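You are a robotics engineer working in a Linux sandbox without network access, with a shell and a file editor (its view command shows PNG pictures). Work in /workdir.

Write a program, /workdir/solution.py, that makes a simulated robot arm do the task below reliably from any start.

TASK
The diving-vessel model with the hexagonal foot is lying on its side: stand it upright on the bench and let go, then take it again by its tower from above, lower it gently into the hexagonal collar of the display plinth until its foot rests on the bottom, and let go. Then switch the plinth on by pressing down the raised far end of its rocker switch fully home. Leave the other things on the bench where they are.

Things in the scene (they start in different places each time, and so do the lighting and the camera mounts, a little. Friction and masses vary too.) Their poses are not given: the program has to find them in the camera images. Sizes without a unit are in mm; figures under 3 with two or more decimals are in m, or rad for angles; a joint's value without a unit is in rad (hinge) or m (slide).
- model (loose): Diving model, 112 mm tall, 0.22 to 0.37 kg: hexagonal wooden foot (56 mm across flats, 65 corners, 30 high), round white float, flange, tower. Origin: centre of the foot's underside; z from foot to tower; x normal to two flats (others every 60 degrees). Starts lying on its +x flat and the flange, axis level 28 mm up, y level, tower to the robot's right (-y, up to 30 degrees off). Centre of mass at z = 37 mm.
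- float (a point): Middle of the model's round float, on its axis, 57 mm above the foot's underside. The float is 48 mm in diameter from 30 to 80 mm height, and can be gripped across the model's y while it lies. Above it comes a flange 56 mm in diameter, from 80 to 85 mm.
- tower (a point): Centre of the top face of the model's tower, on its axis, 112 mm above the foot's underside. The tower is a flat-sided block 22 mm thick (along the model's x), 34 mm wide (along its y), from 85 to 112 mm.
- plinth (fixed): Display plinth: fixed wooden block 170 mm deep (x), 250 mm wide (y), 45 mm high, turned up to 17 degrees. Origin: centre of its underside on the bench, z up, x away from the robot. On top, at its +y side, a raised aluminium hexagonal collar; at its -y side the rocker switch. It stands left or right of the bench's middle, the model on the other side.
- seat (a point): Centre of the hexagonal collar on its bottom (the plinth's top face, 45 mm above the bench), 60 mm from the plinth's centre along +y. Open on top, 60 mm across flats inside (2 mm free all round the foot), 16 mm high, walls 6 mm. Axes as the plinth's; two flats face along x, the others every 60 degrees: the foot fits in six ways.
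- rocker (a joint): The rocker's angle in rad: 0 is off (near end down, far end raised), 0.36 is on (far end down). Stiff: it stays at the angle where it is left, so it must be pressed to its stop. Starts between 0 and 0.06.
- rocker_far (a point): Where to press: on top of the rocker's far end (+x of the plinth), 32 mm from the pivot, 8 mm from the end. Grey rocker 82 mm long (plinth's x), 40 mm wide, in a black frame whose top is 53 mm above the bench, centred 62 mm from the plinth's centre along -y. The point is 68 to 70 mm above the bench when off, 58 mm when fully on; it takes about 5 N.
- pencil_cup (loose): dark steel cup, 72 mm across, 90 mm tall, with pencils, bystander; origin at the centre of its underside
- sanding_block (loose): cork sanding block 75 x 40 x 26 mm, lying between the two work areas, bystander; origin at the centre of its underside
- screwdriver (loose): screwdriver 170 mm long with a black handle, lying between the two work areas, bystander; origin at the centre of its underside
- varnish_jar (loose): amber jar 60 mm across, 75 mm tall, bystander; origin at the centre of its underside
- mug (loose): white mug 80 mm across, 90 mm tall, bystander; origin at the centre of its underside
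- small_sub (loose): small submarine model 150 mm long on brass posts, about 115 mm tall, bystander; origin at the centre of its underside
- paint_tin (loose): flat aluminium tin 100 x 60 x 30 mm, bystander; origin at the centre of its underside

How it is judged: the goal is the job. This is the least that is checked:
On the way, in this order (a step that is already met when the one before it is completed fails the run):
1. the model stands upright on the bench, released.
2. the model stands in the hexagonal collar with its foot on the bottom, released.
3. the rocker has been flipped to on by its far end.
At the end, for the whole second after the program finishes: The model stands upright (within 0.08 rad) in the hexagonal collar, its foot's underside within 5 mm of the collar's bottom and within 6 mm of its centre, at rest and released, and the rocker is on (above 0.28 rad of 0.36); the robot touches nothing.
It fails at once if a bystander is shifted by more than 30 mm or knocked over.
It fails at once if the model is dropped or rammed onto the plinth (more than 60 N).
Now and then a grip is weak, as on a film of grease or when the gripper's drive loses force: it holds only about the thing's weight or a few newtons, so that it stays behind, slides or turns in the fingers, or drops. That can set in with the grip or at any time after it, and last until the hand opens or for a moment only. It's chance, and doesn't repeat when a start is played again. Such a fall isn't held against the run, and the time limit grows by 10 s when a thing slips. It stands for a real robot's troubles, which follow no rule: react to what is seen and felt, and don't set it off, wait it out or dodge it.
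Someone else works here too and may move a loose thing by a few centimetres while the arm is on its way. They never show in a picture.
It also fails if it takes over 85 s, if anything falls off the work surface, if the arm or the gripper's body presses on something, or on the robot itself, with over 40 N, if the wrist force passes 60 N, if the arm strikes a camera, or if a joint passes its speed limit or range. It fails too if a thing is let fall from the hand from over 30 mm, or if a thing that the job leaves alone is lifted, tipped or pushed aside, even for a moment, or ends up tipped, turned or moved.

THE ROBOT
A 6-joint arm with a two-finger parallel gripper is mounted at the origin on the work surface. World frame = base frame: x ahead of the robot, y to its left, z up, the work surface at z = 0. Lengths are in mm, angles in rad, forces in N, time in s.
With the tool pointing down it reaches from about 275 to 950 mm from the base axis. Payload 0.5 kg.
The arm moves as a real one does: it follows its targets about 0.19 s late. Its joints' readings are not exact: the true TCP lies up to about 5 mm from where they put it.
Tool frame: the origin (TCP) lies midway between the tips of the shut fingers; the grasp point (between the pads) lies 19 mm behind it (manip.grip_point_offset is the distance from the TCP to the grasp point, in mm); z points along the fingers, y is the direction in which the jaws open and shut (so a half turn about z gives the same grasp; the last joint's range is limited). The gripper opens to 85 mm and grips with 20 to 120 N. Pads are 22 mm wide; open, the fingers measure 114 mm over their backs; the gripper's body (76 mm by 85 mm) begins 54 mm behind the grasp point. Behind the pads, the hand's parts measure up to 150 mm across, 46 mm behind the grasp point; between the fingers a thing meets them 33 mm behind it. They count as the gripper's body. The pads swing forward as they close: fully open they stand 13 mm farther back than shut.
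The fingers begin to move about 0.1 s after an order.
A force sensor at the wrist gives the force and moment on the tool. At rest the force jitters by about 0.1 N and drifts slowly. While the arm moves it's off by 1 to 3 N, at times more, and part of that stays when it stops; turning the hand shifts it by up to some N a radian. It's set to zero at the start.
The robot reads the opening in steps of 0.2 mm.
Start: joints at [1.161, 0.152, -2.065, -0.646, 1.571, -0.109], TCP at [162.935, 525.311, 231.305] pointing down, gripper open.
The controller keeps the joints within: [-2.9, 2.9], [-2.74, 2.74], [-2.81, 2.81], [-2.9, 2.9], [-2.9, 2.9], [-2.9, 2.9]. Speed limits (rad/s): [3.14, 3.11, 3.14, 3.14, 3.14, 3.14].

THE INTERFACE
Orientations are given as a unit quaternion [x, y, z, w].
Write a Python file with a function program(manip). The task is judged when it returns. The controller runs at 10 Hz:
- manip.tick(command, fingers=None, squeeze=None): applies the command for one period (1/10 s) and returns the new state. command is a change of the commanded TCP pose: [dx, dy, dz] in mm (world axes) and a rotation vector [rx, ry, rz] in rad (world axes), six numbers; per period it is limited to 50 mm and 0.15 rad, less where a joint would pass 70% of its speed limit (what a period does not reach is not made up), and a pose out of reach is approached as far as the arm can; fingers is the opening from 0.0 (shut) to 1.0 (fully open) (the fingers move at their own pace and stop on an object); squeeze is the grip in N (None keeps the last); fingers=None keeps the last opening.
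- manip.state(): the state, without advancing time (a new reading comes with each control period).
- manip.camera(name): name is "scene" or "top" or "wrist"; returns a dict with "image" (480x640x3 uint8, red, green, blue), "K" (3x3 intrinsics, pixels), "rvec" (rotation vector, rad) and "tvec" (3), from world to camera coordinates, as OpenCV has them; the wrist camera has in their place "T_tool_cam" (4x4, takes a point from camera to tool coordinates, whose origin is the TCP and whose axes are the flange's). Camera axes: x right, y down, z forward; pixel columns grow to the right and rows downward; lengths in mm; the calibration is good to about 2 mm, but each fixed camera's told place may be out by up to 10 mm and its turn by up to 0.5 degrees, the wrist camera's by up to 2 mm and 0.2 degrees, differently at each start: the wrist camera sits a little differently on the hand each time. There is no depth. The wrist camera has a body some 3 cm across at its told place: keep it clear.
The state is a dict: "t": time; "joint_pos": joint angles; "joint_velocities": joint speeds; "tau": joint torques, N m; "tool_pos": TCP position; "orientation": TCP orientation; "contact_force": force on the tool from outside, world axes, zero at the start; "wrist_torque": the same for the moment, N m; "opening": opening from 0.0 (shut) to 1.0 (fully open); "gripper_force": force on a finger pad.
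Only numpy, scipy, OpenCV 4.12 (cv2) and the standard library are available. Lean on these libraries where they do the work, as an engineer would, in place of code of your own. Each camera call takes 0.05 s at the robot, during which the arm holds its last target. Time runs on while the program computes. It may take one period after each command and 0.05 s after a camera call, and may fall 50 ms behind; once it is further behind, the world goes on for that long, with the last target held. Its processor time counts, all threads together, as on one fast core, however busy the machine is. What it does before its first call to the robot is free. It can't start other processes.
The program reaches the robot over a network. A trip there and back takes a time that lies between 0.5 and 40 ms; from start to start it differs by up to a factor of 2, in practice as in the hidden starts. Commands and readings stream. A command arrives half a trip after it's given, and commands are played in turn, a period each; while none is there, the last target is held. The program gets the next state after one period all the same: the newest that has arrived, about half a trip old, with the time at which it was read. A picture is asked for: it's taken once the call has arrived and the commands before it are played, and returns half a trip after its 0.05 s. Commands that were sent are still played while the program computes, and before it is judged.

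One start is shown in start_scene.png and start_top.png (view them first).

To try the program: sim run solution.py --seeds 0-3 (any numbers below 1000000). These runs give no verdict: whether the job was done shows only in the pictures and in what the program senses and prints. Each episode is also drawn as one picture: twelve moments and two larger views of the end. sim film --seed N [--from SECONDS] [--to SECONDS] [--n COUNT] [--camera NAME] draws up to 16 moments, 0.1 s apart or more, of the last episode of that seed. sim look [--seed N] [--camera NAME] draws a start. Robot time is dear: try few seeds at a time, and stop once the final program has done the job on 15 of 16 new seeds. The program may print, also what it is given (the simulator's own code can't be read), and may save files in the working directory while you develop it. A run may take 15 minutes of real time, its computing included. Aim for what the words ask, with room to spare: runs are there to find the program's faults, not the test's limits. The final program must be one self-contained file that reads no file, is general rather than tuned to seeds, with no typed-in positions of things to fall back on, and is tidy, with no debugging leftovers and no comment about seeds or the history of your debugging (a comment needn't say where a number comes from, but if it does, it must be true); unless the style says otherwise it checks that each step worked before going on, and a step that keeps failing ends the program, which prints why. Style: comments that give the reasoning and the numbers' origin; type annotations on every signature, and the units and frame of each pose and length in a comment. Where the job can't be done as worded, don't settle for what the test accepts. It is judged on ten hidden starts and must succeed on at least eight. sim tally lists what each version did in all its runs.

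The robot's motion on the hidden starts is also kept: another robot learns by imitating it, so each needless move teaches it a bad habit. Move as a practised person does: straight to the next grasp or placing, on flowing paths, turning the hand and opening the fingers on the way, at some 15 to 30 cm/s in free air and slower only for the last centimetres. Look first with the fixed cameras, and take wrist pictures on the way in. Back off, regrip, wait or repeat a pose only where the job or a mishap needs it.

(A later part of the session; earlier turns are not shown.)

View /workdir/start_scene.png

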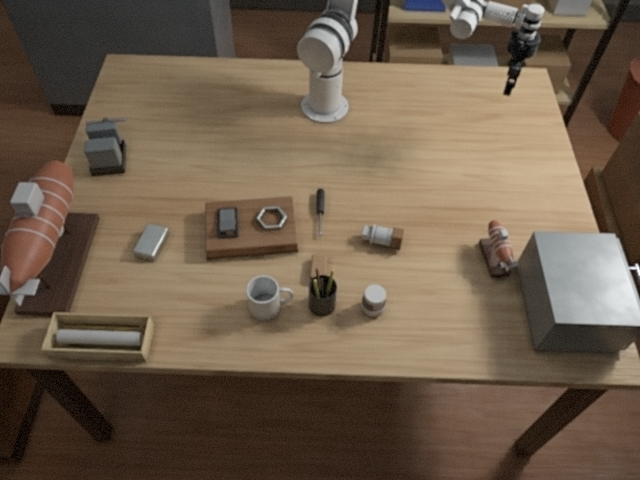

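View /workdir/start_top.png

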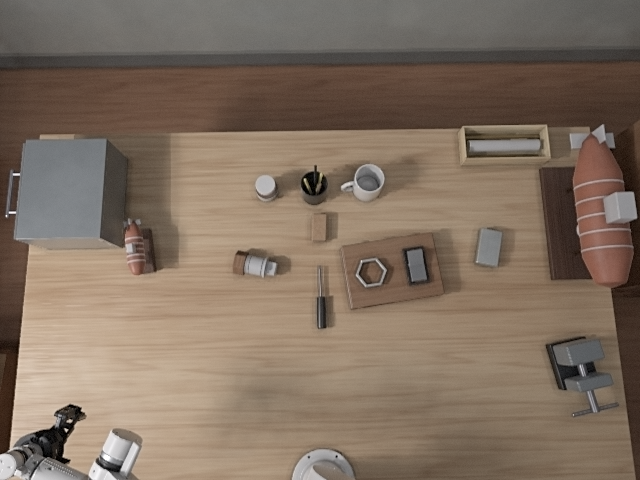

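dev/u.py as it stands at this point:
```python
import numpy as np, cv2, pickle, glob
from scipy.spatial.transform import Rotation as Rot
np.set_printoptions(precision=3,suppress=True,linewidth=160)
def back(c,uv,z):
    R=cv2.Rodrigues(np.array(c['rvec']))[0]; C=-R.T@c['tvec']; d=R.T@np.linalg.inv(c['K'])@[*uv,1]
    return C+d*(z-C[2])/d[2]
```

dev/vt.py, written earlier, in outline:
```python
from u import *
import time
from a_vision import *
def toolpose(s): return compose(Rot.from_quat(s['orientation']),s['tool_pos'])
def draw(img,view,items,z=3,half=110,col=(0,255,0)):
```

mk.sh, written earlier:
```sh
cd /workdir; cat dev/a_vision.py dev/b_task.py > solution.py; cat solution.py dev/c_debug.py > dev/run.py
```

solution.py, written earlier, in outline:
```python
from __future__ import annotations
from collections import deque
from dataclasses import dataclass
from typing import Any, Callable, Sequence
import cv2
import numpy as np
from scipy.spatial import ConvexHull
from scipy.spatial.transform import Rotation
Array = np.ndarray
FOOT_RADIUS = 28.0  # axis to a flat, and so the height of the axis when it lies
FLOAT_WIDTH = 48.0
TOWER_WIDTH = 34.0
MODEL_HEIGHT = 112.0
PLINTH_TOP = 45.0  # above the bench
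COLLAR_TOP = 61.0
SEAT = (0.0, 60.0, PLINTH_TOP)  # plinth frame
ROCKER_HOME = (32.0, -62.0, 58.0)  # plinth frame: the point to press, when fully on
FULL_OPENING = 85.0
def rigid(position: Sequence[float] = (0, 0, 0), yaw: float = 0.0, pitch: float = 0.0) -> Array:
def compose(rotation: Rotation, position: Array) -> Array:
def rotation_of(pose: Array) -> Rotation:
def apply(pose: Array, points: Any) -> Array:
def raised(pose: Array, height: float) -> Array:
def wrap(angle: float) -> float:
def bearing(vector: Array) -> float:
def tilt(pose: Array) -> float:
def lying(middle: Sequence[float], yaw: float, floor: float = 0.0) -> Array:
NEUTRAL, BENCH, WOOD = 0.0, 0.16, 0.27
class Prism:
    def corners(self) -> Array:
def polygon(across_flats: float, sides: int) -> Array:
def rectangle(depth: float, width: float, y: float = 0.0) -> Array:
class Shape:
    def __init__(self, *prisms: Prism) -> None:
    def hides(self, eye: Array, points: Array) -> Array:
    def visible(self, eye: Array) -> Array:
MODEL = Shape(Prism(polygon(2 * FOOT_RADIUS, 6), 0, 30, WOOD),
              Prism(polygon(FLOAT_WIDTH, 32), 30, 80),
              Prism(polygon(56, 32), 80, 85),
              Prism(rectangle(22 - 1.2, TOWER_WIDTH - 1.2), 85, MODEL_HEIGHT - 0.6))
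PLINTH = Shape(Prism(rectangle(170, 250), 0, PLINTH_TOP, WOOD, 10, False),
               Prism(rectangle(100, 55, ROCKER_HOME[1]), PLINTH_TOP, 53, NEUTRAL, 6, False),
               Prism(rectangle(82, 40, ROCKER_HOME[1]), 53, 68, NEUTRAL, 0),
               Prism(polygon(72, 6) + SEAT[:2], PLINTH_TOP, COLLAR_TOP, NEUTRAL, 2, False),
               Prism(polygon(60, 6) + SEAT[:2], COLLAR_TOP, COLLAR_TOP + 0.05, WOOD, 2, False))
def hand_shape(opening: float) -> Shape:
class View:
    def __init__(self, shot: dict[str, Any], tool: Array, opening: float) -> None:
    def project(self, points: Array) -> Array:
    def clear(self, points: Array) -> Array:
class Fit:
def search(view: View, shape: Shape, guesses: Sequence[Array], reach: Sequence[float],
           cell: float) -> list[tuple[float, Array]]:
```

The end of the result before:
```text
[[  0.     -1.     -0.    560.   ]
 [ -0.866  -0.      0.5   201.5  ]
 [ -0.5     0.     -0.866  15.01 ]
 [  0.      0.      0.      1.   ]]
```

```bash
cd /workdir; sed -i '/TCP in the frame of the model, roll left out/d' dev/b_task.py; sh dev/mk.sh; sim run dev/run.py --seeds 1
```

```text
seed 1: ran (25.95 s, 0.4 s of it while the program computed)
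  peaks (forces smoothed over 0.04 s; joint_speed as a share of its limit): {'wrist_N': 28.3, 'joint_speed': 0.36}
  printed:
    tag 68399
      3.5 sight_model [573.2 192.2  27.2] tilt 90.3 moved 6.1 n=1 sup 0.87
      4.0 sight_model [573.2 192.1  26.4] tilt 90.5 moved 1.0 n=1 sup 0.84
      5.8 grip 45.9 gf 71 F [-4.7  2.4  2.4]
      7.8 sight_held [-44.4  -1.4  15.2] [ 0.86  -0.003 -0.51 ] n=31 sup 0.72
     10.3 touch True [575.6 183.1  38.7] above goal 1.8 F [-6.4  3.   1.4]
     12.2 sight_model [573.7 197.9  44.4] tilt 1.2 moved 6.4 n=8 sup 0.81
     13.7 grip 33.0 gf 68 F [-5.9  1.7  5.1]
     15.7 sight_held [ 1.1  0.8 89.7] [-0.013 -0.021 -1.   ] n=1 sup 0.82
     15.7 sight_plinth [ 505.3 -121.5   41.1] tilt 0.6 yaw 15.4 n=1 sup 0.95
     16.6 sight_held [ 1.7  0.8 87.9] [-0.017 -0.019 -1.   ] n=7 sup 0.73
     16.6 sight_plinth [ 505.9 -122.    39.1] tilt 0.3 yaw 15.2 n=1 sup 0.86
     17.4 sight_held [ 2.2  0.9 87.7] [-0.022 -0.019 -1.   ] n=1 sup 0.80
     17.4 sight_plinth [ 505.8 -122.    38.7] tilt 0.4 yaw 15.3 n=1 sup 0.85
     19.6 touch True [ 507.1 -121.5  130.2] above goal 8.8 F [-17.    6.3  20.6]
    19.8 s: the hand bumped into something
     21.2 find_model [ 508.3 -122.8   92.2] tilt 2.7 n=13 sup 0.62
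     24.4 touch True [ 570.5 -231.7   54.2] above goal 10.7 F [-13.6   9.5  25.7]
    stopped: the hand bumped into something
seed 1 drawn, picture: /workdir/pics/film_16_1.png
1 run
```

```bash
cd /workdir; cat > dev/show.py <<'E'
import sys; sys.path.insert(0,'/workdir')
from u import *
import vt
from solution import *
import solution as S
vt.MODEL=MODEL
L=pickle.load(open(f'data/r_{sys.argv[1]}.pkl','rb'))
if len(sys.argv)>2 and sys.argv[2]=='t':
    a,b=map(float,sys.argv[3:5]); P=np.cumsum([c[:3] for c,f,s in L['ticks']],0)+L['shots'][0][2]['tool_pos']
    for p,(c,f,s) in zip(P,L['ticks']):
        if a<=s['t']<=b: print('%.2f'%s['t'],p.round(1),(s['tool_pos']-p).round(1),'v %3.0f'%(10*np.linalg.norm(c[:3])),'F',s['contact_force'].round(1),'M',s['wrist_torque'].round(2),'o %.1f/%.0f g %.0f'%(s['opening']*85,f*85,s['gripper_force']))
else:
    ims=[]
    for i,(n,c,s) in enumerate(L['shots']):
        if i<2: continue
        fs=[f for f in L['fits'] if f[0]==i]
        v=View(c,fs[0][2] if fs else vt.toolpose(s),s['opening']*85); items=[]
        for k,sh in (('M',MODEL),('P',PLINTH)):
            g=[f for f in fs if f[1]==k]
            if g: items.append((sh,max(g,key=lambda f:f[5])[4]))
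        im=vt.draw(c['image'],v,items,2,120) if items else cv2.resize(c['image'][:,80:560],(480,480))
        cv2.putText(im,'%d t=%.1f'%(i,s['t']),(5,20),0,.6,(255,255,0),2); ims.append(im)
    vt.sheet(ims,4)
E
python3 dev/show.py 68399; python3 dev/show.py 68399 t 4 25
```

View /workdir/pics/a.png

View /workdir/pics/film_16_1.png

```text
4.03 [569.9 167.1  72.2] [-2.7 -6.6 12.4] v 103 F [-3.6  3.7 -0.6] M [-0.29  0.08 -0.06] o 84.9/85 g 0
4.13 [570.8 171.4  63.7] [-3.2 -7.8 15.5] v  97 F [-2.9  2.7  1. ] M [-0.29  0.06 -0.05] o 84.9/85 g 0
4.23 [571.5 176.   55.1] [-3.4 -8.3 16.6] v  97 F [-2.9  2.  -0.2] M [-0.29  0.08 -0.04] o 84.9/85 g 0
4.33 [572.  180.3  47.1] [-2.4 -8.4 16.3] v  91 F [-3.6  2.   1.4] M [-0.3   0.07 -0.05] o 84.9/85 g 0
4.43 [572.5 184.4  39.8] [-1.6 -8.  15.4] v  84 F [-3.2  2.1  0.9] M [-0.3   0.06 -0.05] o 84.9/85 g 0
4.53 [572.8 188.2  33.1] [-1.1 -7.4 14.3] v  77 F [-2.6  2.7  0.8] M [-0.3   0.07 -0.05] o 84.9/85 g 0
4.63 [573.1 191.3  27.7] [-0.8 -6.5 12.7] v  62 F [-1.6  2.5  0.5] M [-0.3   0.07 -0.05] o 84.9/85 g 0
4.73 [573.4 194.1  23. ] [-0.6 -5.6 11. ] v  55 F [-2.8  2.7  1.2] M [-0.29  0.07 -0.05] o 84.9/85 g 0
4.83 [573.6 196.5  18.8] [-0.4 -4.9  9.8] v  48 F [-3.2  2.7  0.7] M [-0.3   0.07 -0.04] o 84.9/85 g 0
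4.93 [573.8 198.3  15.9] [-0.2 -3.7  8.1] v  34 F [-3.6  2.3  0.3] M [-0.29  0.08 -0.05] o 84.9/85 g 0
5.03 [573.9 199.3  14.1] [-0.1 -2.4  6. ] v  21 F [-3.5  2.3  0.9] M [-0.3   0.07 -0.04] o 84.9/85 g 0
5.13 [573.9 199.6  13.5] [-0.  -1.   3.7] v   7 F [-2.8  2.8  0.7] M [-0.31  0.08 -0.05] o 84.9/85 g 0
5.23 [573.9 199.6  13.5] [0.1 0.  1.9] v   0 F [-3.   3.4  0.3] M [-0.29  0.07 -0.05] o 84.9/85 g 0
5.33 [573.9 199.6  13.5] [0.2 0.5 1.3] v   0 F [-3.4  2.7  0.5] M [-0.29  0.07 -0.05] o 84.9/0 g 0
5.43 [573.9 199.6  13.5] [0.3 0.5 1.1] v   0 F [-3.2  2.6  0.5] M [-0.3   0.07 -0.06] o 75.1/0 g 0
5.53 [573.9 199.6  13.5] [0.3 0.5 1.1] v   0 F [-3.2  2.6  0.8] M [-0.3   0.08 -0.05] o 61.3/0 g 0
5.63 [573.9 199.6  13.5] [0.5 0.5 1.2] v   0 F [-6.8 -1.4 12.1] M [0.03 0.66 0.32] o 46.4/0 g 45
5.73 [573.9 199.6  13.5] [0.8 0.6 1.4] v   0 F [-4.7  2.5  2.4] M [-0.15  0.35  0.09] o 45.9/0 g 71
5.83 [573.9 199.6  13.5] [0.8 0.6 1.3] v   0 F [-4.7  2.4  2.4] M [-0.16  0.36  0.09] o 45.9/0 g 71
5.93 [573.9 199.6  14.9] [ 0.8  0.6 -0. ] v  14 F [-4.7  2.4  2.3] M [-0.15  0.36  0.1 ] o 45.9/0 g 71
6.03 [573.9 199.6  19.1] [ 0.8  0.6 -4.2] v  42 F [-4.8  2.4  2.4] M [-0.15  0.36  0.1 ] o 45.9/0 g 71
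6.13 [573.9 199.6  26.1] [  0.5   0.5 -11.2] v  70 F [-1.8  3.4  0.8] M [-0.16 -0.18 -0.17] o 45.9/0 g 71
6.23 [574.  199.5  34.6] [  0.2   0.2 -17.2] v  85 F [-4.   3.4 -3.1] M [-0.65  0.12 -0.03] o 45.9/0 g 72
6.33 [574.1 199.   42. ] [  1.2   0.7 -16.4] v  74 F [-3.5  2.3 -3.5] M [-0.6   0.08 -0.06] o 45.9/0 g 72
6.43 [574.2 198.3  46.9] [  0.9   1.1 -12.6] v  50 F [-2.4  3.2 -1.9] M [-0.55  0.08 -0.06] o 45.9/0 g 72
6.53 [574.4 197.2  49.3] [-1.2  1.4 -8.9] v  26 F [-3.1  2.7 -2.1] M [-0.51  0.08 -0.05] o 45.9/0 g 72
6.63 [574.7 196.   50.4] [-3.3  1.6 -6.6] v  17 F [-3.1  2.  -2.2] M [-0.47  0.08 -0.04] o 45.9/0 g 72
6.73 [574.9 194.7  51.5] [-3.1  1.9 -5. ] v  17 F [-3.6  1.  -1.3] M [-0.36  0.04 -0.05] o 45.9/0 g 72
6.83 [575.2 193.5  52.7] [-3.   2.2 -4.2] v  17 F [-3.6  3.6 -4.7] M [-0.25  0.03 -0.07] o 45.9/0 g 72
6.93 [575.4 192.3  53.8] [-3.1  2.3 -4. ] v  17 F [-4.9  3.4 -2.6] M [-0.14  0.01 -0.06] o 45.9/0 g 72
7.03 [575.7 191.1  54.9] [-3.2  2.2 -4. ] v  17 F [-3.1  3.4 -2.7] M [-0.    0.01 -0.07] o 45.9/0 g 72
7.13 [575.9 189.8  56. ] [-3.2  2.1 -3.6] v  17 F [-4.1  4.9 -2.2] M [ 0.11  0.02 -0.07] o 45.9/0 g 72
7.23 [576.1 188.6  57.1] [-2.4  2.3 -0.9] v  17 F [-3.5  2.7 -4.3] M [ 0.22  0.02 -0.07] o 45.9/0 g 72
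7.33 [576.4 187.4  58.3] [-1.7  2.4  0.8] v  17 F [-4.1  3.2 -2.4] M [ 0.34  0.03 -0.06] o 45.9/0 g 72
7.43 [576.6 186.1  59.4] [-1.8  2.3  0.8] v  17 F [-3.5  3.7 -3.2] M [ 0.45  0.07 -0.07] o 45.9/0 g 72
7.53 [576.9 184.9  60.5] [-1.9  2.1  0.6] v  17 F [-3.9  3.3 -3.9] M [ 0.57  0.1  -0.06] o 45.9/0 g 72
7.63 [577.1 183.7  61.6] [-1.9  2.   0.7] v  17 F [-4.3  3.4 -4. ] M [ 0.66  0.12 -0.05] o 45.9/0 g 72
7.80 [577.3 182.6  62.6] [-2.3  2.   0.4] v  15 F [-4.8  3.7 -3.6] M [ 0.85  0.2  -0.07] o 45.9/0 g 72
8.18 [577.1 182.   63.6] [-0.3  1.1  1.5] v  11 F [-3.7  3.6 -4.8] M [ 0.89  0.23 -0.05] o 45.9/0 g 72
8.28 [576.5 181.9  63.5] [1.2 0.5 2.3] v   6 F [-4.3  3.8 -3.9] M [ 0.87  0.22 -0.05] o 45.9/0 g 72
8.38 [575.9 182.1  61.7] [1.3 0.2 3.6] v  19 F [-4.3  3.4 -4. ] M [ 0.92  0.27 -0.07] o 45.9/0 g 72
8.48 [575.2 182.4  58.9] [1.4 0.1 5.3] v  29 F [-3.6  4.  -5.3] M [ 0.93  0.28 -0.06] o 45.9/0 g 72
8.58 [574.8 182.6  55.3] [1.2 0.3 7. ] v  37 F [-3.8  4.1 -5.2] M [ 0.94  0.28 -0.04] o 45.9/0 g 72
8.68 [574.8 182.6  52.1] [0.7 0.4 7.3] v  32 F [-3.8  3.5 -5.3] M [ 0.95  0.28 -0.05] o 45.9/0 g 72
8.78 [574.8 182.6  50.1] [0.5 0.4 6.2] v  20 F [-3.4  3.6 -5.2] M [ 0.93  0.28 -0.05] o 45.9/0 g 72
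8.88 [574.8 182.6  48.6] [0.1 0.3 4.4] v  15 F [-4.1  3.  -5. ] M [ 0.95  0.28 -0.05] o 45.9/0 g 72
8.98 [574.8 182.6  47.4] [-0.2  0.2  3.3] v  12 F [-4.   3.4 -5.2] M [ 0.95  0.29 -0.05] o 45.9/0 g 72
9.08 [574.8 182.6  46.3] [-0.3  0.2  2.8] v  12 F [-3.7  3.1 -5.1] M [ 0.95  0.28 -0.05] o 45.9/0 g 72
9.18 [574.8 182.6  45.1] [-0.3  0.2  2.8] v  12 F [-3.8  3.4 -4.7] M [ 0.95  0.29 -0.06] o 45.9/0 g 72
9.28 [574.8 182.6  43.9] [0.  0.4 3. ] v  12 F [-3.7  3.7 -4.8] M [ 0.94  0.27 -0.05] o 45.9/0 g 72
9.38 [574.8 182.6  42.8] [0.1 0.4 3. ] v  12 F [-4.4  3.5 -4.9] M [ 0.95  0.28 -0.05] o 45.9/0 g 72
9.48 [574.8 182.6  41.6] [0.2 0.5 3. ] v  12 F [-3.9  3.6 -5.1] M [ 0.95  0.29 -0.05] o 45.9/0 g 72
9.58 [574.8 182.6  40.4] [0.2 0.5 3. ] v  12 F [-4.   4.  -4.3] M [ 0.94  0.28 -0.05] o 45.9/0 g 72
9.68 [574.8 182.6  39.3] [0.2 0.5 3. ] v  12 F [-3.5  3.4 -4.7] M [ 0.94  0.28 -0.05] o 45.9/0 g 72
9.78 [574.8 182.6  38.2] [0.2 0.5 2.9] v  10 F [-4.1  3.3 -4.3] M [ 0.94  0.27 -0.06] o 45.9/0 g 72
9.88 [574.8 182.6  37.5] [0.2 0.5 2.5] v   7 F [-4.   3.3 -4.8] M [ 0.94  0.28 -0.06] o 45.9/0 g 72
9.98 [574.8 182.6  37.1] [0.2 0.5 1.9] v   4 F [-4.   3.6 -5.3] M [ 0.96  0.28 -0.06] o 45.9/0 g 72
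10.08 [574.8 182.6  36.9] [0.5 0.5 1.9] v   1 F [-4.8  3.4 -1.9] M [ 0.48  0.23 -0.25] o 45.9/0 g 72
10.18 [574.8 182.6  36.9] [0.8 0.5 1.9] v   0 F [-5.8  3.3  0.2] M [ 0.17  0.21 -0.38] o 45.9/0 g 72
10.28 [575.6 183.1  38.8] [ 0.1  0.  -0. ] v  21 F [-6.4  3.   1.4] M [-0.07  0.22 -0.49] o 45.9/0 g 72
10.38 [575.6 183.1  38.8] [0.2 0.1 0. ] v   0 F [-4.7  2.4 -1.9] M [ 0.34  0.31 -0.24] o 45.9/85 g 72
10.48 [575.6 183.1  38.8] [0.5 0.6 0.3] v   0 F [-3.3  3.6 -1.7] M [ 0.52  0.13 -0.05] o 56.5/85 g 0
10.58 [575.6 183.1  38.8] [0.5 0.8 0.3] v   0 F [-3.6  3.8 -2. ] M [ 0.52  0.14 -0.05] o 70.7/85 g 0
10.68 [575.3 183.7  39.8] [ 0.6  0.1 -0.8] v  12 F [-3.9  3.5 -1.9] M [ 0.51  0.13 -0.06] o 83.8/85 g 0
10.78 [574.7 185.6  42.8] [ 0.8 -1.8 -4.1] v  37 F [-3.6  4.  -2.1] M [ 0.51  0.14 -0.05] o 84.9/85 g 0
10.88 [573.6 188.8  48. ] [ 0.9 -4.7 -9.5] v  61 F [-3.8  3.3 -2.6] M [ 0.53  0.15 -0.05] o 84.9/85 g 0
10.98 [572.1 193.3  55.1] [  1.5  -7.4 -13.5] v  86 F [-3.6  3.  -1.8] M [ 0.53  0.14 -0.06] o 84.9/85 g 0
11.08 [570.6 197.6  63.3] [  2.5  -8.1 -15. ] v  93 F [-5.2  3.1 -1. ] M [ 0.53  0.13 -0.06] o 84.9/85 g 0
11.18 [569.8 200.4  71.4] [  2.5  -6.3 -15.4] v  86 F [-4.3  4.  -1.8] M [ 0.53  0.14 -0.04] o 84.9/85 g 0
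11.28 [569.5 201.5  79.5] [  2.7  -2.8 -14.8] v  82 F [-4.   4.9 -2. ] M [ 0.53  0.14 -0.06] o 84.9/85 g 0
11.38 [569.7 201.1  87.5] [  2.2   2.9 -13.9] v  81 F [-4.1  3.9 -1.4] M [ 0.52  0.14 -0.04] o 84.9/85 g 0
11.48 [570.3 200.   95.5] [  0.8   6.5 -14.1] v  81 F [-4.2  4.3 -2.9] M [ 0.5   0.14 -0.05] o 84.9/85 g 0
11.58 [570.9 198.8 103.6] [ -0.    7.4 -14.3] v  81 F [-5.3  4.2 -1.5] M [ 0.45  0.13 -0.06] o 84.9/85 g 0
11.68 [571.4 197.6 111.6] [ -0.2   7.4 -14.2] v  81 F [-5.3  2.3 -1.7] M [ 0.4   0.12 -0.07] o 84.9/85 g 0
11.78 [572.  196.4 119.6] [ -0.1   7.3 -14. ] v  81 F [-2.5  4.2 -1.4] M [ 0.34  0.1  -0.06] o 84.9/85 g 0
11.88 [572.6 195.3 127.7] [ -0.    7.3 -13.9] v  81 F [-5.1  4.5  1.2] M [ 0.28  0.08 -0.06] o 84.9/85 g 0
11.98 [573.1 194.2 133.1] [  0.9   7.4 -10.6] v  56 F [-2.8  1.1 -0.3] M [ 0.22  0.06 -0.06] o 84.9/62 g 0
12.08 [573.4 193.5 133.5] [ 1.5  6.9 -3.1] v   9 F [-2.6  3.4 -2.5] M [ 0.14  0.06 -0.06] o 75.1/62 g 0
12.25 [573.7 193.  129.5] [2.8 5.  8. ] v  40 F [-3.8  3.   0.3] M [ 0.05  0.03 -0.06] o 61.9/62 g 0
12.35 [573.8 193.3 121.3] [ 2.8  4.7 15.9] v  82 F [-3.   2.5 -0.8] M [ 0.05  0.04 -0.06] o 61.9/62 g 0
12.45 [573.8 194.3 111.4] [ 2.7  3.5 24. ] v  99 F [-3.5  2.8  1. ] M [ 0.03  0.04 -0.07] o 61.9/62 g 0
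12.55 [573.9 195.3 103.2] [ 3.   2.3 24.9] v  83 F [-2.6  2.8  2.1] M [ 0.01  0.02 -0.06] o 61.9/62 g 0
12.65 [573.9 196.4  95.8] [ 1.3  0.7 19.8] v  74 F [-3.3  2.5  1. ] M [ 0.01  0.02 -0.06] o 61.9/62 g 0
12.75 [573.9 197.   90. ] [ 0.3  0.1 15. ] v  59 F [-4.6  1.4  1. ] M [ 0.01  0.02 -0.06] o 61.9/62 g 0
12.85 [573.8 197.   86.3] [ 0.2  0.3 10.9] v  36 F [-3.4  2.8 -0.2] M [ 0.02  0.01 -0.05] o 61.9/62 g 0
12.95 [573.8 197.1  84.1] [0.2 0.4 7.4] v  22 F [-3.1  2.8  0.7] M [ 0.    0.01 -0.06] o 61.9/62 g 0
13.05 [573.8 197.1  83.4] [0.2 0.5 4.4] v   7 F [-4.   2.8  0.3] M [-0.    0.02 -0.05] o 61.9/62 g 0
13.15 [573.8 197.1  83.4] [0.2 0.5 2.3] v   0 F [-3.8  2.9  0.3] M [ 0.    0.02 -0.06] o 61.9/62 g 0
13.25 [573.8 197.1  83.4] [0.3 0.5 1.4] v   0 F [-3.4  2.8  0.2] M [ 0.01  0.01 -0.05] o 61.9/0 g 0
13.35 [573.8 197.1  83.4] [0.4 0.6 1.2] v   0 F [-3.5  2.6  0.1] M [ 0.01  0.01 -0.05] o 51.4/0 g 0
13.45 [573.8 197.1  83.4] [0.3 0.5 1. ] v   0 F [-4.7  1.7  0.8] M [-0.12  0.25 -0.06] o 36.4/0 g 1
13.55 [573.8 197.1  83.4] [0.6 0.5 1.3] v   0 F [-6.   1.9  5.2] M [-0.18  0.53 -0.05] o 33.0/0 g 68
13.65 [573.8 197.1  83.4] [0.6 0.5 1.3] v   0 F [-5.9  1.7  5.1] M [-0.18  0.51 -0.04] o 33.0/0 g 68
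13.75 [573.8 197.1  85.3] [ 0.6  0.6 -0.5] v  19 F [-6.   1.7  5.2] M [-0.18  0.51 -0.05] o 33.0/0 g 68
13.85 [573.8 197.1  90.9] [ 0.6  0.5 -6.1] v  56 F [-6.   1.7  5.1] M [-0.18  0.5  -0.04] o 33.0/0 g 68
13.95 [573.8 197.1 100.2] [ -0.    0.6 -15.4] v  93 F [-2.5  3.6  0.5] M [ 0.23 -0.46 -0.07] o 33.0/0 g 68
14.05 [573.8 197.1 113.2] [ -2.8  -0.1 -25.9] v 130 F [-3.6  1.3 -3.1] M [-0.05  0.02 -0.06] o 33.0/0 g 69
14.15 [573.3 194.7 127.5] [ -3.2   2.1 -30.5] v 145 F [-2.6  2.5 -2.9] M [ 0.01  0.03 -0.06] o 33.0/0 g 69
14.25 [571.6 187.3 140.5] [ -1.1   8.9 -29.3] v 151 F [-3.9  1.7 -0.8] M [ 0.05  0.02 -0.06] o 33.0/0 g 69
14.35 [568.8 175.2 152.4] [  3.1  18.  -25.3] v 172 F [-3.7  3.  -2. ] M [ 0.08 -0.02 -0.06] o 33.0/0 g 69
14.45 [565.  158.1 163. ] [  7.4  27.9 -21. ] v 205 F [-5.2  4.9 -3.8] M [ 0.07  0.05 -0.05] o 33.0/0 g 69
14.55 [560.5 138.3 171.7] [ 11.6  35.9 -15.8] v 221 F [-3.9  4.  -2.7] M [ 0.08 -0.02 -0.06] o 33.0/0 g 69
14.65 [555.8 118.  178. ] [ 12.5  39.8 -11.6] v 217 F [-3.4  2.3 -2.6] M [ 0.04  0.02 -0.05] o 33.0/0 g 69
14.75 [551.1  97.2 181.9] [12.8 41.8 -6.9] v 217 F [-2.8  2.7 -3.6] M [ 0.02  0.03 -0.06] o 33.0/0 g 69
14.85 [546.2  75.9 183.2] [13.2 43.  -1.9] v 219 F [-3.4  2.9 -0.5] M [ 0.01  0.03 -0.05] o 33.0/0 g 69
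14.95 [541.3  54.3 183.3] [13.5 43.8  1.9] v 222 F [-4.8  1.6 -3.8] M [ 0.02  0.02 -0.05] o 33.0/0 g 69
15.05 [536.4  32.7 183.5] [13.3 44.   3.4] v 222 F [-3.1  3.1 -2.1] M [ 0.02  0.02 -0.06] o 33.0/0 g 69
15.15 [531.5  11.1 183.6] [12.5 44.1  3.2] v 222 F [-3.7  1.7 -3.2] M [ 0.01  0.04 -0.06] o 33.0/0 g 69
15.25 [526.6 -10.5 183.7] [12.3 44.1  3.1] v 222 F [-4.   3.  -3.3] M [ 0.02  0.02 -0.06] o 33.0/0 g 69
15.35 [521.7 -32.1 183.8] [12.4 44.   3.2] v 222 F [-2.3  2.1 -2.9] M [ 0.02  0.02 -0.07] o 33.0/0 g 69
15.45 [516.8 -53.7 184. ] [12.4 44.   3.2] v 222 F [-4.8  3.3 -2.4] M [ 0.02  0.01 -0.07] o 33.0/0 g 69
15.55 [511.8 -75.3 184.1] [12.4 43.9  3.2] v 222 F [-4.4  4.  -2.5] M [ 0.03  0.02 -0.08] o 33.0/0 g 69
15.72 [507.5 -94.2 184.2] [ 9.1 30.2  3.2] v 194 F [-3.8  3.7 -3.7] M [-0.03  0.03 -0.07] o 33.0/0 g 69
15.82 [ 504.5 -107.8  183.5] [ 8.7 29.8  3.4] v 139 F [-3.6  3.8 -4.5] M [ 0.06  0.   -0.08] o 33.0/0 g 69
15.92 [ 502.8 -116.1  181.4] [ 6.3 23.4  4.4] v  88 F [-2.2  3.3 -3.4] M [ 0.    0.03 -0.07] o 33.0/0 g 69
16.02 [ 502.4 -119.1  177.7] [ 3.6 13.9  7.4] v  48 F [-3.2  3.  -2.9] M [-0.03  0.03 -0.07] o 33.0/0 g 69
16.12 [ 502.7 -119.7  172.5] [ 1.9  6.1 12.1] v  52 F [-3.7  2.5 -3.2] M [-0.01  0.03 -0.07] o 33.0/0 g 69
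16.22 [ 503.1 -120.2  167.3] [ 0.8  2.5 13.5] v  52 F [-3.9  3.3 -2.9] M [-0.03  0.04 -0.07] o 33.0/0 g 69
16.32 [ 503.3 -120.5  163.7] [ 0.1  1.7 10.8] v  37 F [-2.2  4.3 -2.6] M [ 0.04  0.03 -0.07] o 33.0/0 g 69
16.42 [ 503.4 -120.8  161.4] [-0.3  1.5  7.1] v  22 F [-3.3  3.8 -3.2] M [ 0.03  0.04 -0.07] o 33.0/0 g 69
16.58 [ 503.5 -120.8  160.7] [-0.2  0.9  2.4] v   7 F [-3.2  3.8 -3.3] M [ 0.03  0.04 -0.07] o 33.0/0 g 69
16.68 [ 503.6 -120.9  160. ] [0.1 0.7 2.3] v   7 F [-3.1  3.9 -2.4] M [ 0.03  0.05 -0.08] o 33.0/0 g 69
16.78 [ 503.9 -120.9  157.8] [0.  0.6 4. ] v  22 F [-3.1  3.9 -2.8] M [ 0.04  0.05 -0.07] o 33.0/0 g 69
16.88 [ 504.3 -121.   154.8] [-0.2  0.6  5.8] v  30 F [-2.9  3.9 -2.6] M [ 0.03  0.05 -0.07] o 33.0/0 g 69
16.98 [ 504.6 -121.1  151.9] [-0.3  0.6  6.5] v  30 F [-3.5  3.7 -2. ] M [ 0.03  0.05 -0.08] o 33.0/0 g 69
17.08 [ 504.9 -121.2  149.7] [-0.5  0.7  5.7] v  22 F [-3.1  3.6 -3.4] M [ 0.03  0.04 -0.07] o 33.0/0 g 69
17.18 [ 505.  -121.2  149. ] [-0.5  0.7  3.5] v   7 F [-2.7  4.4 -3.2] M [ 0.03  0.03 -0.07] o 33.0/0 g 69
17.28 [ 505.  -121.2  149. ] [-0.4  0.7  1.4] v   0 F [-2.7  3.5 -3.1] M [ 0.02  0.04 -0.07] o 33.0/0 g 69
17.45 [ 505.  -121.2  149. ] [-0.3  0.6  0.5] v   0 F [-2.8  3.8 -2.8] M [ 0.03  0.03 -0.07] o 33.0/0 g 69
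17.55 [ 505.1 -121.2  148.8] [-0.2  0.7  0.8] v   2 F [-2.8  3.8 -3. ] M [ 0.03  0.04 -0.07] o 33.0/0 g 69
17.65 [ 505.2 -121.3  148.1] [-0.3  0.8  1.4] v   7 F [-3.   3.7 -2.8] M [ 0.01  0.04 -0.07] o 33.0/0 g 69
17.75 [ 505.3 -121.3  147.1] [-0.6  1.   1.9] v  11 F [-3.1  4.1 -2.7] M [ 0.03  0.03 -0.08] o 33.0/0 g 69
17.85 [ 505.5 -121.4  145.7] [-0.9  1.   2.2] v  14 F [-2.5  4.1 -2.6] M [ 0.02  0.04 -0.07] o 33.0/0 g 69
17.95 [ 505.6 -121.4  144.3] [-1.3  1.   2.2] v  14 F [-3.   3.9 -3.1] M [ 0.01  0.03 -0.07] o 33.0/0 g 69
18.05 [ 505.6 -121.4  143. ] [-1.3  1.   2.2] v  13 F [-2.8  4.1 -2.9] M [ 0.02  0.03 -0.07] o 33.0/0 g 69
18.15 [ 505.6 -121.4  141.8] [-0.8  0.8  2.4] v  12 F [-2.7  3.8 -2.7] M [ 0.02  0.02 -0.06] o 33.0/0 g 69
18.25 [ 505.6 -121.4  140.6] [-0.4  0.7  2.6] v  12 F [-2.7  3.5 -2.3] M [ 0.02  0.02 -0.07] o 33.0/0 g 69
18.35 [ 505.6 -121.4  139.4] [0.  0.6 2.9] v  12 F [-2.8  3.7 -2.5] M [ 0.01  0.03 -0.07] o 33.0/0 g 69
18.45 [ 505.6 -121.4  138.2] [0.4 0.4 3.2] v  12 F [-3.3  3.9 -2.6] M [ 0.01  0.03 -0.08] o 33.0/0 g 69
18.55 [ 505.6 -121.4  137. ] [0.8 0.3 3.5] v  12 F [-3.3  3.7 -2.4] M [ 0.02  0.02 -0.08] o 33.0/0 g 69
18.65 [ 505.6 -121.4  135.8] [1.2 0.1 3.8] v  12 F [-3.8  3.6 -2.6] M [-0.03  0.26 -0.06] o 33.0/0 g 69
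18.75 [ 505.6 -121.4  134.6] [ 1.4 -0.   4.1] v  12 F [-5.6  2.9 -1.3] M [-0.12  0.75 -0.03] o 33.0/0 g 69
18.85 [ 505.6 -121.4  133.4] [ 1.5 -0.1  4.1] v  12 F [-5.9  3.  -1.1] M [-0.23  0.89 -0.03] o 33.0/0 g 69
18.95 [ 505.6 -121.4  132.2] [1.3 0.  4. ] v  12 F [-4.6  2.8 -2.1] M [-0.16  0.53 -0.05] o 33.0/0 g 69
19.05 [ 505.6 -121.4  131. ] [1.2 0.1 3.8] v  12 F [-3.9  3.3 -2.7] M [-0.05  0.26 -0.06] o 33.0/0 g 69
19.15 [ 505.6 -121.4  129.8] [1.1 0.2 3.7] v  12 F [-3.3  3.  -3.2] M [-0.01  0.09 -0.07] o 33.0/0 g 69
19.25 [ 505.6 -121.4  128.6] [0.9 0.3 3.5] v  12 F [-2.5  3.5 -2.5] M [ 0.01  0.03 -0.07] o 33.0/0 g 69
19.35 [ 505.6 -121.4  127.4] [0.6 0.4 3.3] v  12 F [-2.8  3.8 -3.1] M [ 0.02  0.03 -0.07] o 33.0/0 g 69
19.45 [ 505.6 -121.4  126.2] [1.  0.2 4. ] v  12 F [-8.6  4.   7.8] M [ 0.18  1.22 -0.05] o 33.0/0 g 70
19.55 [ 506.6 -121.2  130.2] [ 0.4 -0.2  0. ] v  41 F [-17.    6.3  20.6] M [ 0.55  3.32 -0.05] o 33.0/0 g 72
19.65 [ 506.6 -121.2  130.2] [ 0.4 -0.3  0. ] v   0 F [-16.8   6.6  20.2] M [ 0.62  3.26 -0.08] o 33.0/62 g 72
19.75 [ 507.  -121.5  130.2] [-0.   0.1 -0.1] v   5 F [-3.4  3.2 -0.4] M [ 0.03  0.05 -0.07] o 43.7/62 g 0
19.85 [ 507.  -121.4  130. ] [0.1 0.  0.1] v   2 F [-3.3  3.5 -0.4] M [ 0.02  0.04 -0.06] o 58.4/62 g 0
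19.95 [ 507.  -121.4  131.5] [ 0.  -0.1 -1.4] v  15 F [-3.1  3.5 -0.3] M [ 0.02  0.02 -0.07] o 61.9/62 g 0
20.05 [ 506.9 -121.5  136. ] [-0.3 -0.  -6.2] v  45 F [-3.3  3.6 -0.1] M [ 0.01  0.02 -0.07] o 61.9/62 g 0
20.15 [ 506.9 -121.5  143.5] [ -1.5   0.4 -13.4] v  75 F [-3.3  3.9 -0.1] M [ 0.01  0.01 -0.07] o 61.9/62 g 0
20.25 [ 506.8 -121.6  154. ] [ -2.4   0.8 -19.6] v 105 F [-2.8  4.5 -0.6] M [ 0.02  0.03 -0.08] o 61.9/62 g 0
20.35 [ 506.6 -121.6  166. ] [ -1.4   0.6 -22.5] v 120 F [-2.6  3.7 -0.4] M [ 0.01  0.02 -0.08] o 61.9/62 g 0
20.45 [ 506.7 -121.7  180.3] [ -0.5   0.2 -25.3] v 142 F [-1.8  4.3 -1.8] M [ 0.01  0.02 -0.07] o 61.9/85 g 0
20.55 [ 506.9 -121.9  195.3] [ -0.6   0.1 -27.9] v 150 F [-3.2  3.5  0.2] M [ 0.01  0.02 -0.07] o 72.4/85 g 0
20.65 [ 507.2 -122.   207.2] [ -0.8  -0.1 -26.2] v 120 F [-3.4  3.7 -0.4] M [ 0.01  0.02 -0.08] o 84.4/85 g 0
20.75 [ 507.5 -122.   216.2] [ -0.6  -0.2 -21.1] v  90 F [-3.2  3.8 -0.7] M [ 0.02  0.02 -0.08] o 84.9/85 g 0
20.85 [ 507.7 -122.1  220. ] [ -0.4  -0.3 -12.9] v  37 F [-3.3  3.1 -0. ] M [ 0.03  0.01 -0.07] o 84.9/85 g 0
20.95 [ 507.7 -122.1  220. ] [ 0.1 -0.3 -4.4] v   0 F [-3.   3.2 -0.2] M [ 0.02  0.01 -0.07] o 84.9/85 g 0
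21.05 [ 507.7 -122.1  220. ] [ 0.3 -0.1 -0.6] v   0 F [-2.8  3.6  0.2] M [ 0.02  0.01 -0.08] o 84.9/85 g 0
21.23 [ 507.7 -122.1  220. ] [-0.2  0.4 -0.3] v   0 F [-2.8  3.5 -0.5] M [ 0.02  0.01 -0.07] o 84.9/85 g 0
21.38 [ 508.5 -123.4  218.6] [-0.8  1.9  1.3] v  21 F [-2.9  3.5 -0.2] M [ 0.03  0.01 -0.07] o 84.9/0 g 0
21.48 [ 510.7 -127.5  214.3] [-2.8  5.9  5.9] v  63 F [-2.8  3.8 -0.2] M [ 0.02  0.01 -0.07] o 75.1/0 g 0
21.57 [ 514.6 -134.4  207.2] [-5.3 12.2 13.3] v 106 F [-3.7  3.8  0.6] M [ 0.06  0.03 -0.07] o 61.3/0 g 0
21.68 [ 519.9 -143.9  197.3] [-7.4 17.9 19.7] v 148 F [-2.8  4.4  0.8] M [ 0.05  0.02 -0.07] o 46.4/0 g 0
21.77 [ 526.  -154.8  185.9] [-9.8 21.9 22.9] v 169 F [-2.4  3.7  0.4] M [ 0.05  0.01 -0.06] o 30.8/0 g 0
21.88 [ 532.2 -165.7  174.6] [-10.9  23.7  24.6] v 169 F [-2.9  2.4  0.8] M [ 0.03  0.01 -0.07] o 14.9/0 g 0
21.98 [ 538.3 -176.7  163.3] [-11.2  24.4  25. ] v 169 F [-3.9  2.2 -0.3] M [ 0.03  0.02 -0.07] o 0.7/0 g 0
22.07 [ 544.4 -187.6  151.9] [-11.3  24.6  25.1] v 169 F [-1.9  3.5  0.3] M [ 0.02  0.01 -0.07] o 0.0/0 g 0
22.18 [ 550.5 -198.5  140.6] [-11.3  24.7  25.2] v 169 F [-3.2  4.6 -1. ] M [ 0.02  0.01 -0.07] o 0.0/0 g 0
22.27 [ 556.6 -209.4  129.2] [-11.2  24.7  25.2] v 169 F [-1.7  3.1  0.3] M [ 0.02  0.01 -0.06] o 0.0/0 g 0
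22.38 [ 562.  -219.   117.8] [-10.4  23.4  25.3] v 158 F [-3.6  2.1 -0. ] M [ 0.01  0.01 -0.06] o 0.0/0 g 0
22.48 [ 565.8 -225.8  106.4] [-8.3 19.7 25.3] v 139 F [-2.5  2.5  0.8] M [ 0.02  0.   -0.06] o 0.0/0 g 0
22.57 [ 568.1 -229.9   94.8] [-5.5 14.7 25.4] v 125 F [-1.8  3.9  0.6] M [ 0.    0.   -0.06] o 0.0/0 g 0
22.68 [ 568.9 -231.3   84.3] [-2.5  9.3 24.5] v 107 F [-2.4  1.6  0.6] M [ 0.   -0.01 -0.06] o 0.0/0 g 0
22.77 [ 568.9 -231.3   75.9] [-0.2  4.9 21.4] v  84 F [-2.5  2.6  1.3] M [ 0.    0.   -0.06] o 0.0/0 g 0
22.88 [ 568.9 -231.3   69.8] [ 0.2  2.7 16.6] v  60 F [-3.4  3.   0.2] M [ 0.01  0.01 -0.06] o 0.0/0 g 0
22.98 [ 568.9 -231.3   66.4] [ 0.4  1.5 11.5] v  34 F [-2.9  2.8  0.7] M [ 0.01  0.01 -0.06] o 0.0/0 g 0
23.07 [ 568.9 -231.3   64.5] [0.7 0.9 7.7] v  19 F [-3.6  3.5 -0.4] M [ 0.01  0.01 -0.07] o 0.0/0 g 0
23.18 [ 568.9 -231.3   63.1] [0.9 0.4 5.7] v  14 F [-2.9  2.7 -0.2] M [ 0.02  0.02 -0.06] o 0.0/0 g 0
23.27 [ 568.9 -231.3   61.9] [1.3 0.2 5. ] v  12 F [-5.1  4.8  4.2] M [ 0.36  0.29 -0.05] o -0.0/0 g 2
23.38 [ 568.9 -231.3   60.6] [1.7 0.1 5.1] v  12 F [-4.3  5.3  4.8] M [ 0.54  0.12 -0.06] o -0.0/0 g 2
23.48 [ 568.9 -231.3   59.4] [1.8 0.  5. ] v  12 F [-2.7  4.9  4.8] M [ 0.46 -0.11 -0.05] o 0.0/0 g 2
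23.57 [ 568.9 -231.3   58.2] [ 1.9 -0.   4.8] v  12 F [-2.1  5.   5. ] M [ 0.39 -0.32 -0.06] o 0.0/0 g 2
23.68 [ 568.9 -231.3   57. ] [ 1.9 -0.1  4.6] v  12 F [-1.4  3.9  5. ] M [ 0.23 -0.41 -0.06] o 0.0/0 g 2
23.77 [ 568.9 -231.3   55.7] [ 1.9 -0.1  4.5] v  12 F [-1.1  3.2  4.9] M [ 0.14 -0.43 -0.06] o 0.0/0 g 2
23.88 [ 568.9 -231.3   54.5] [ 1.8 -0.1  4.3] v  12 F [-1.2  3.3  4.7] M [ 0.09 -0.43 -0.05] o 0.0/0 g 2
23.98 [ 568.9 -231.3   53.3] [ 1.6 -0.2  4.2] v  12 F [-0.9  4.3  4.9] M [ 0.19 -0.37 -0.06] o 0.0/0 g 2
24.07 [ 568.9 -231.3   52.1] [ 1.3 -0.2  4. ] v  12 F [-1.1  3.2  5.4] M [ 0.08 -0.46 -0.07] o -0.0/0 g 3
24.18 [ 568.9 -231.3   50.9] [ 1.3 -0.2  4.1] v  12 F [-1.6  3.3  6.5] M [ 0.07 -0.36 -0.06] o -0.0/0 g 3
24.27 [ 568.9 -231.3   49.6] [ 1.6 -0.4  4.8] v  12 F [-9.2  7.1 19.1] M [ 0.81  1.23 -0.11] o 0.0/0 g 9
24.38 [ 570.4 -231.7   54.4] [ 0.1 -0.1 -0.2] v  51 F [-13.6   9.5  25.7] M [ 1.21  2.08 -0.13] o 0.0/0 g 13
24.48 [ 570.4 -231.6   55.7] [ 0.1 -0.1 -1.5] v  13 F [-13.6  10.1  25.6] M [ 1.33  2.08 -0.14] o 0.0/0 g 12
24.57 [ 570.5 -231.7   54.2] [ 0. -0.  0.] v  16 F [-13.4  10.4  25.5] M [ 1.4   2.03 -0.14] o 0.0/0 g 12
```

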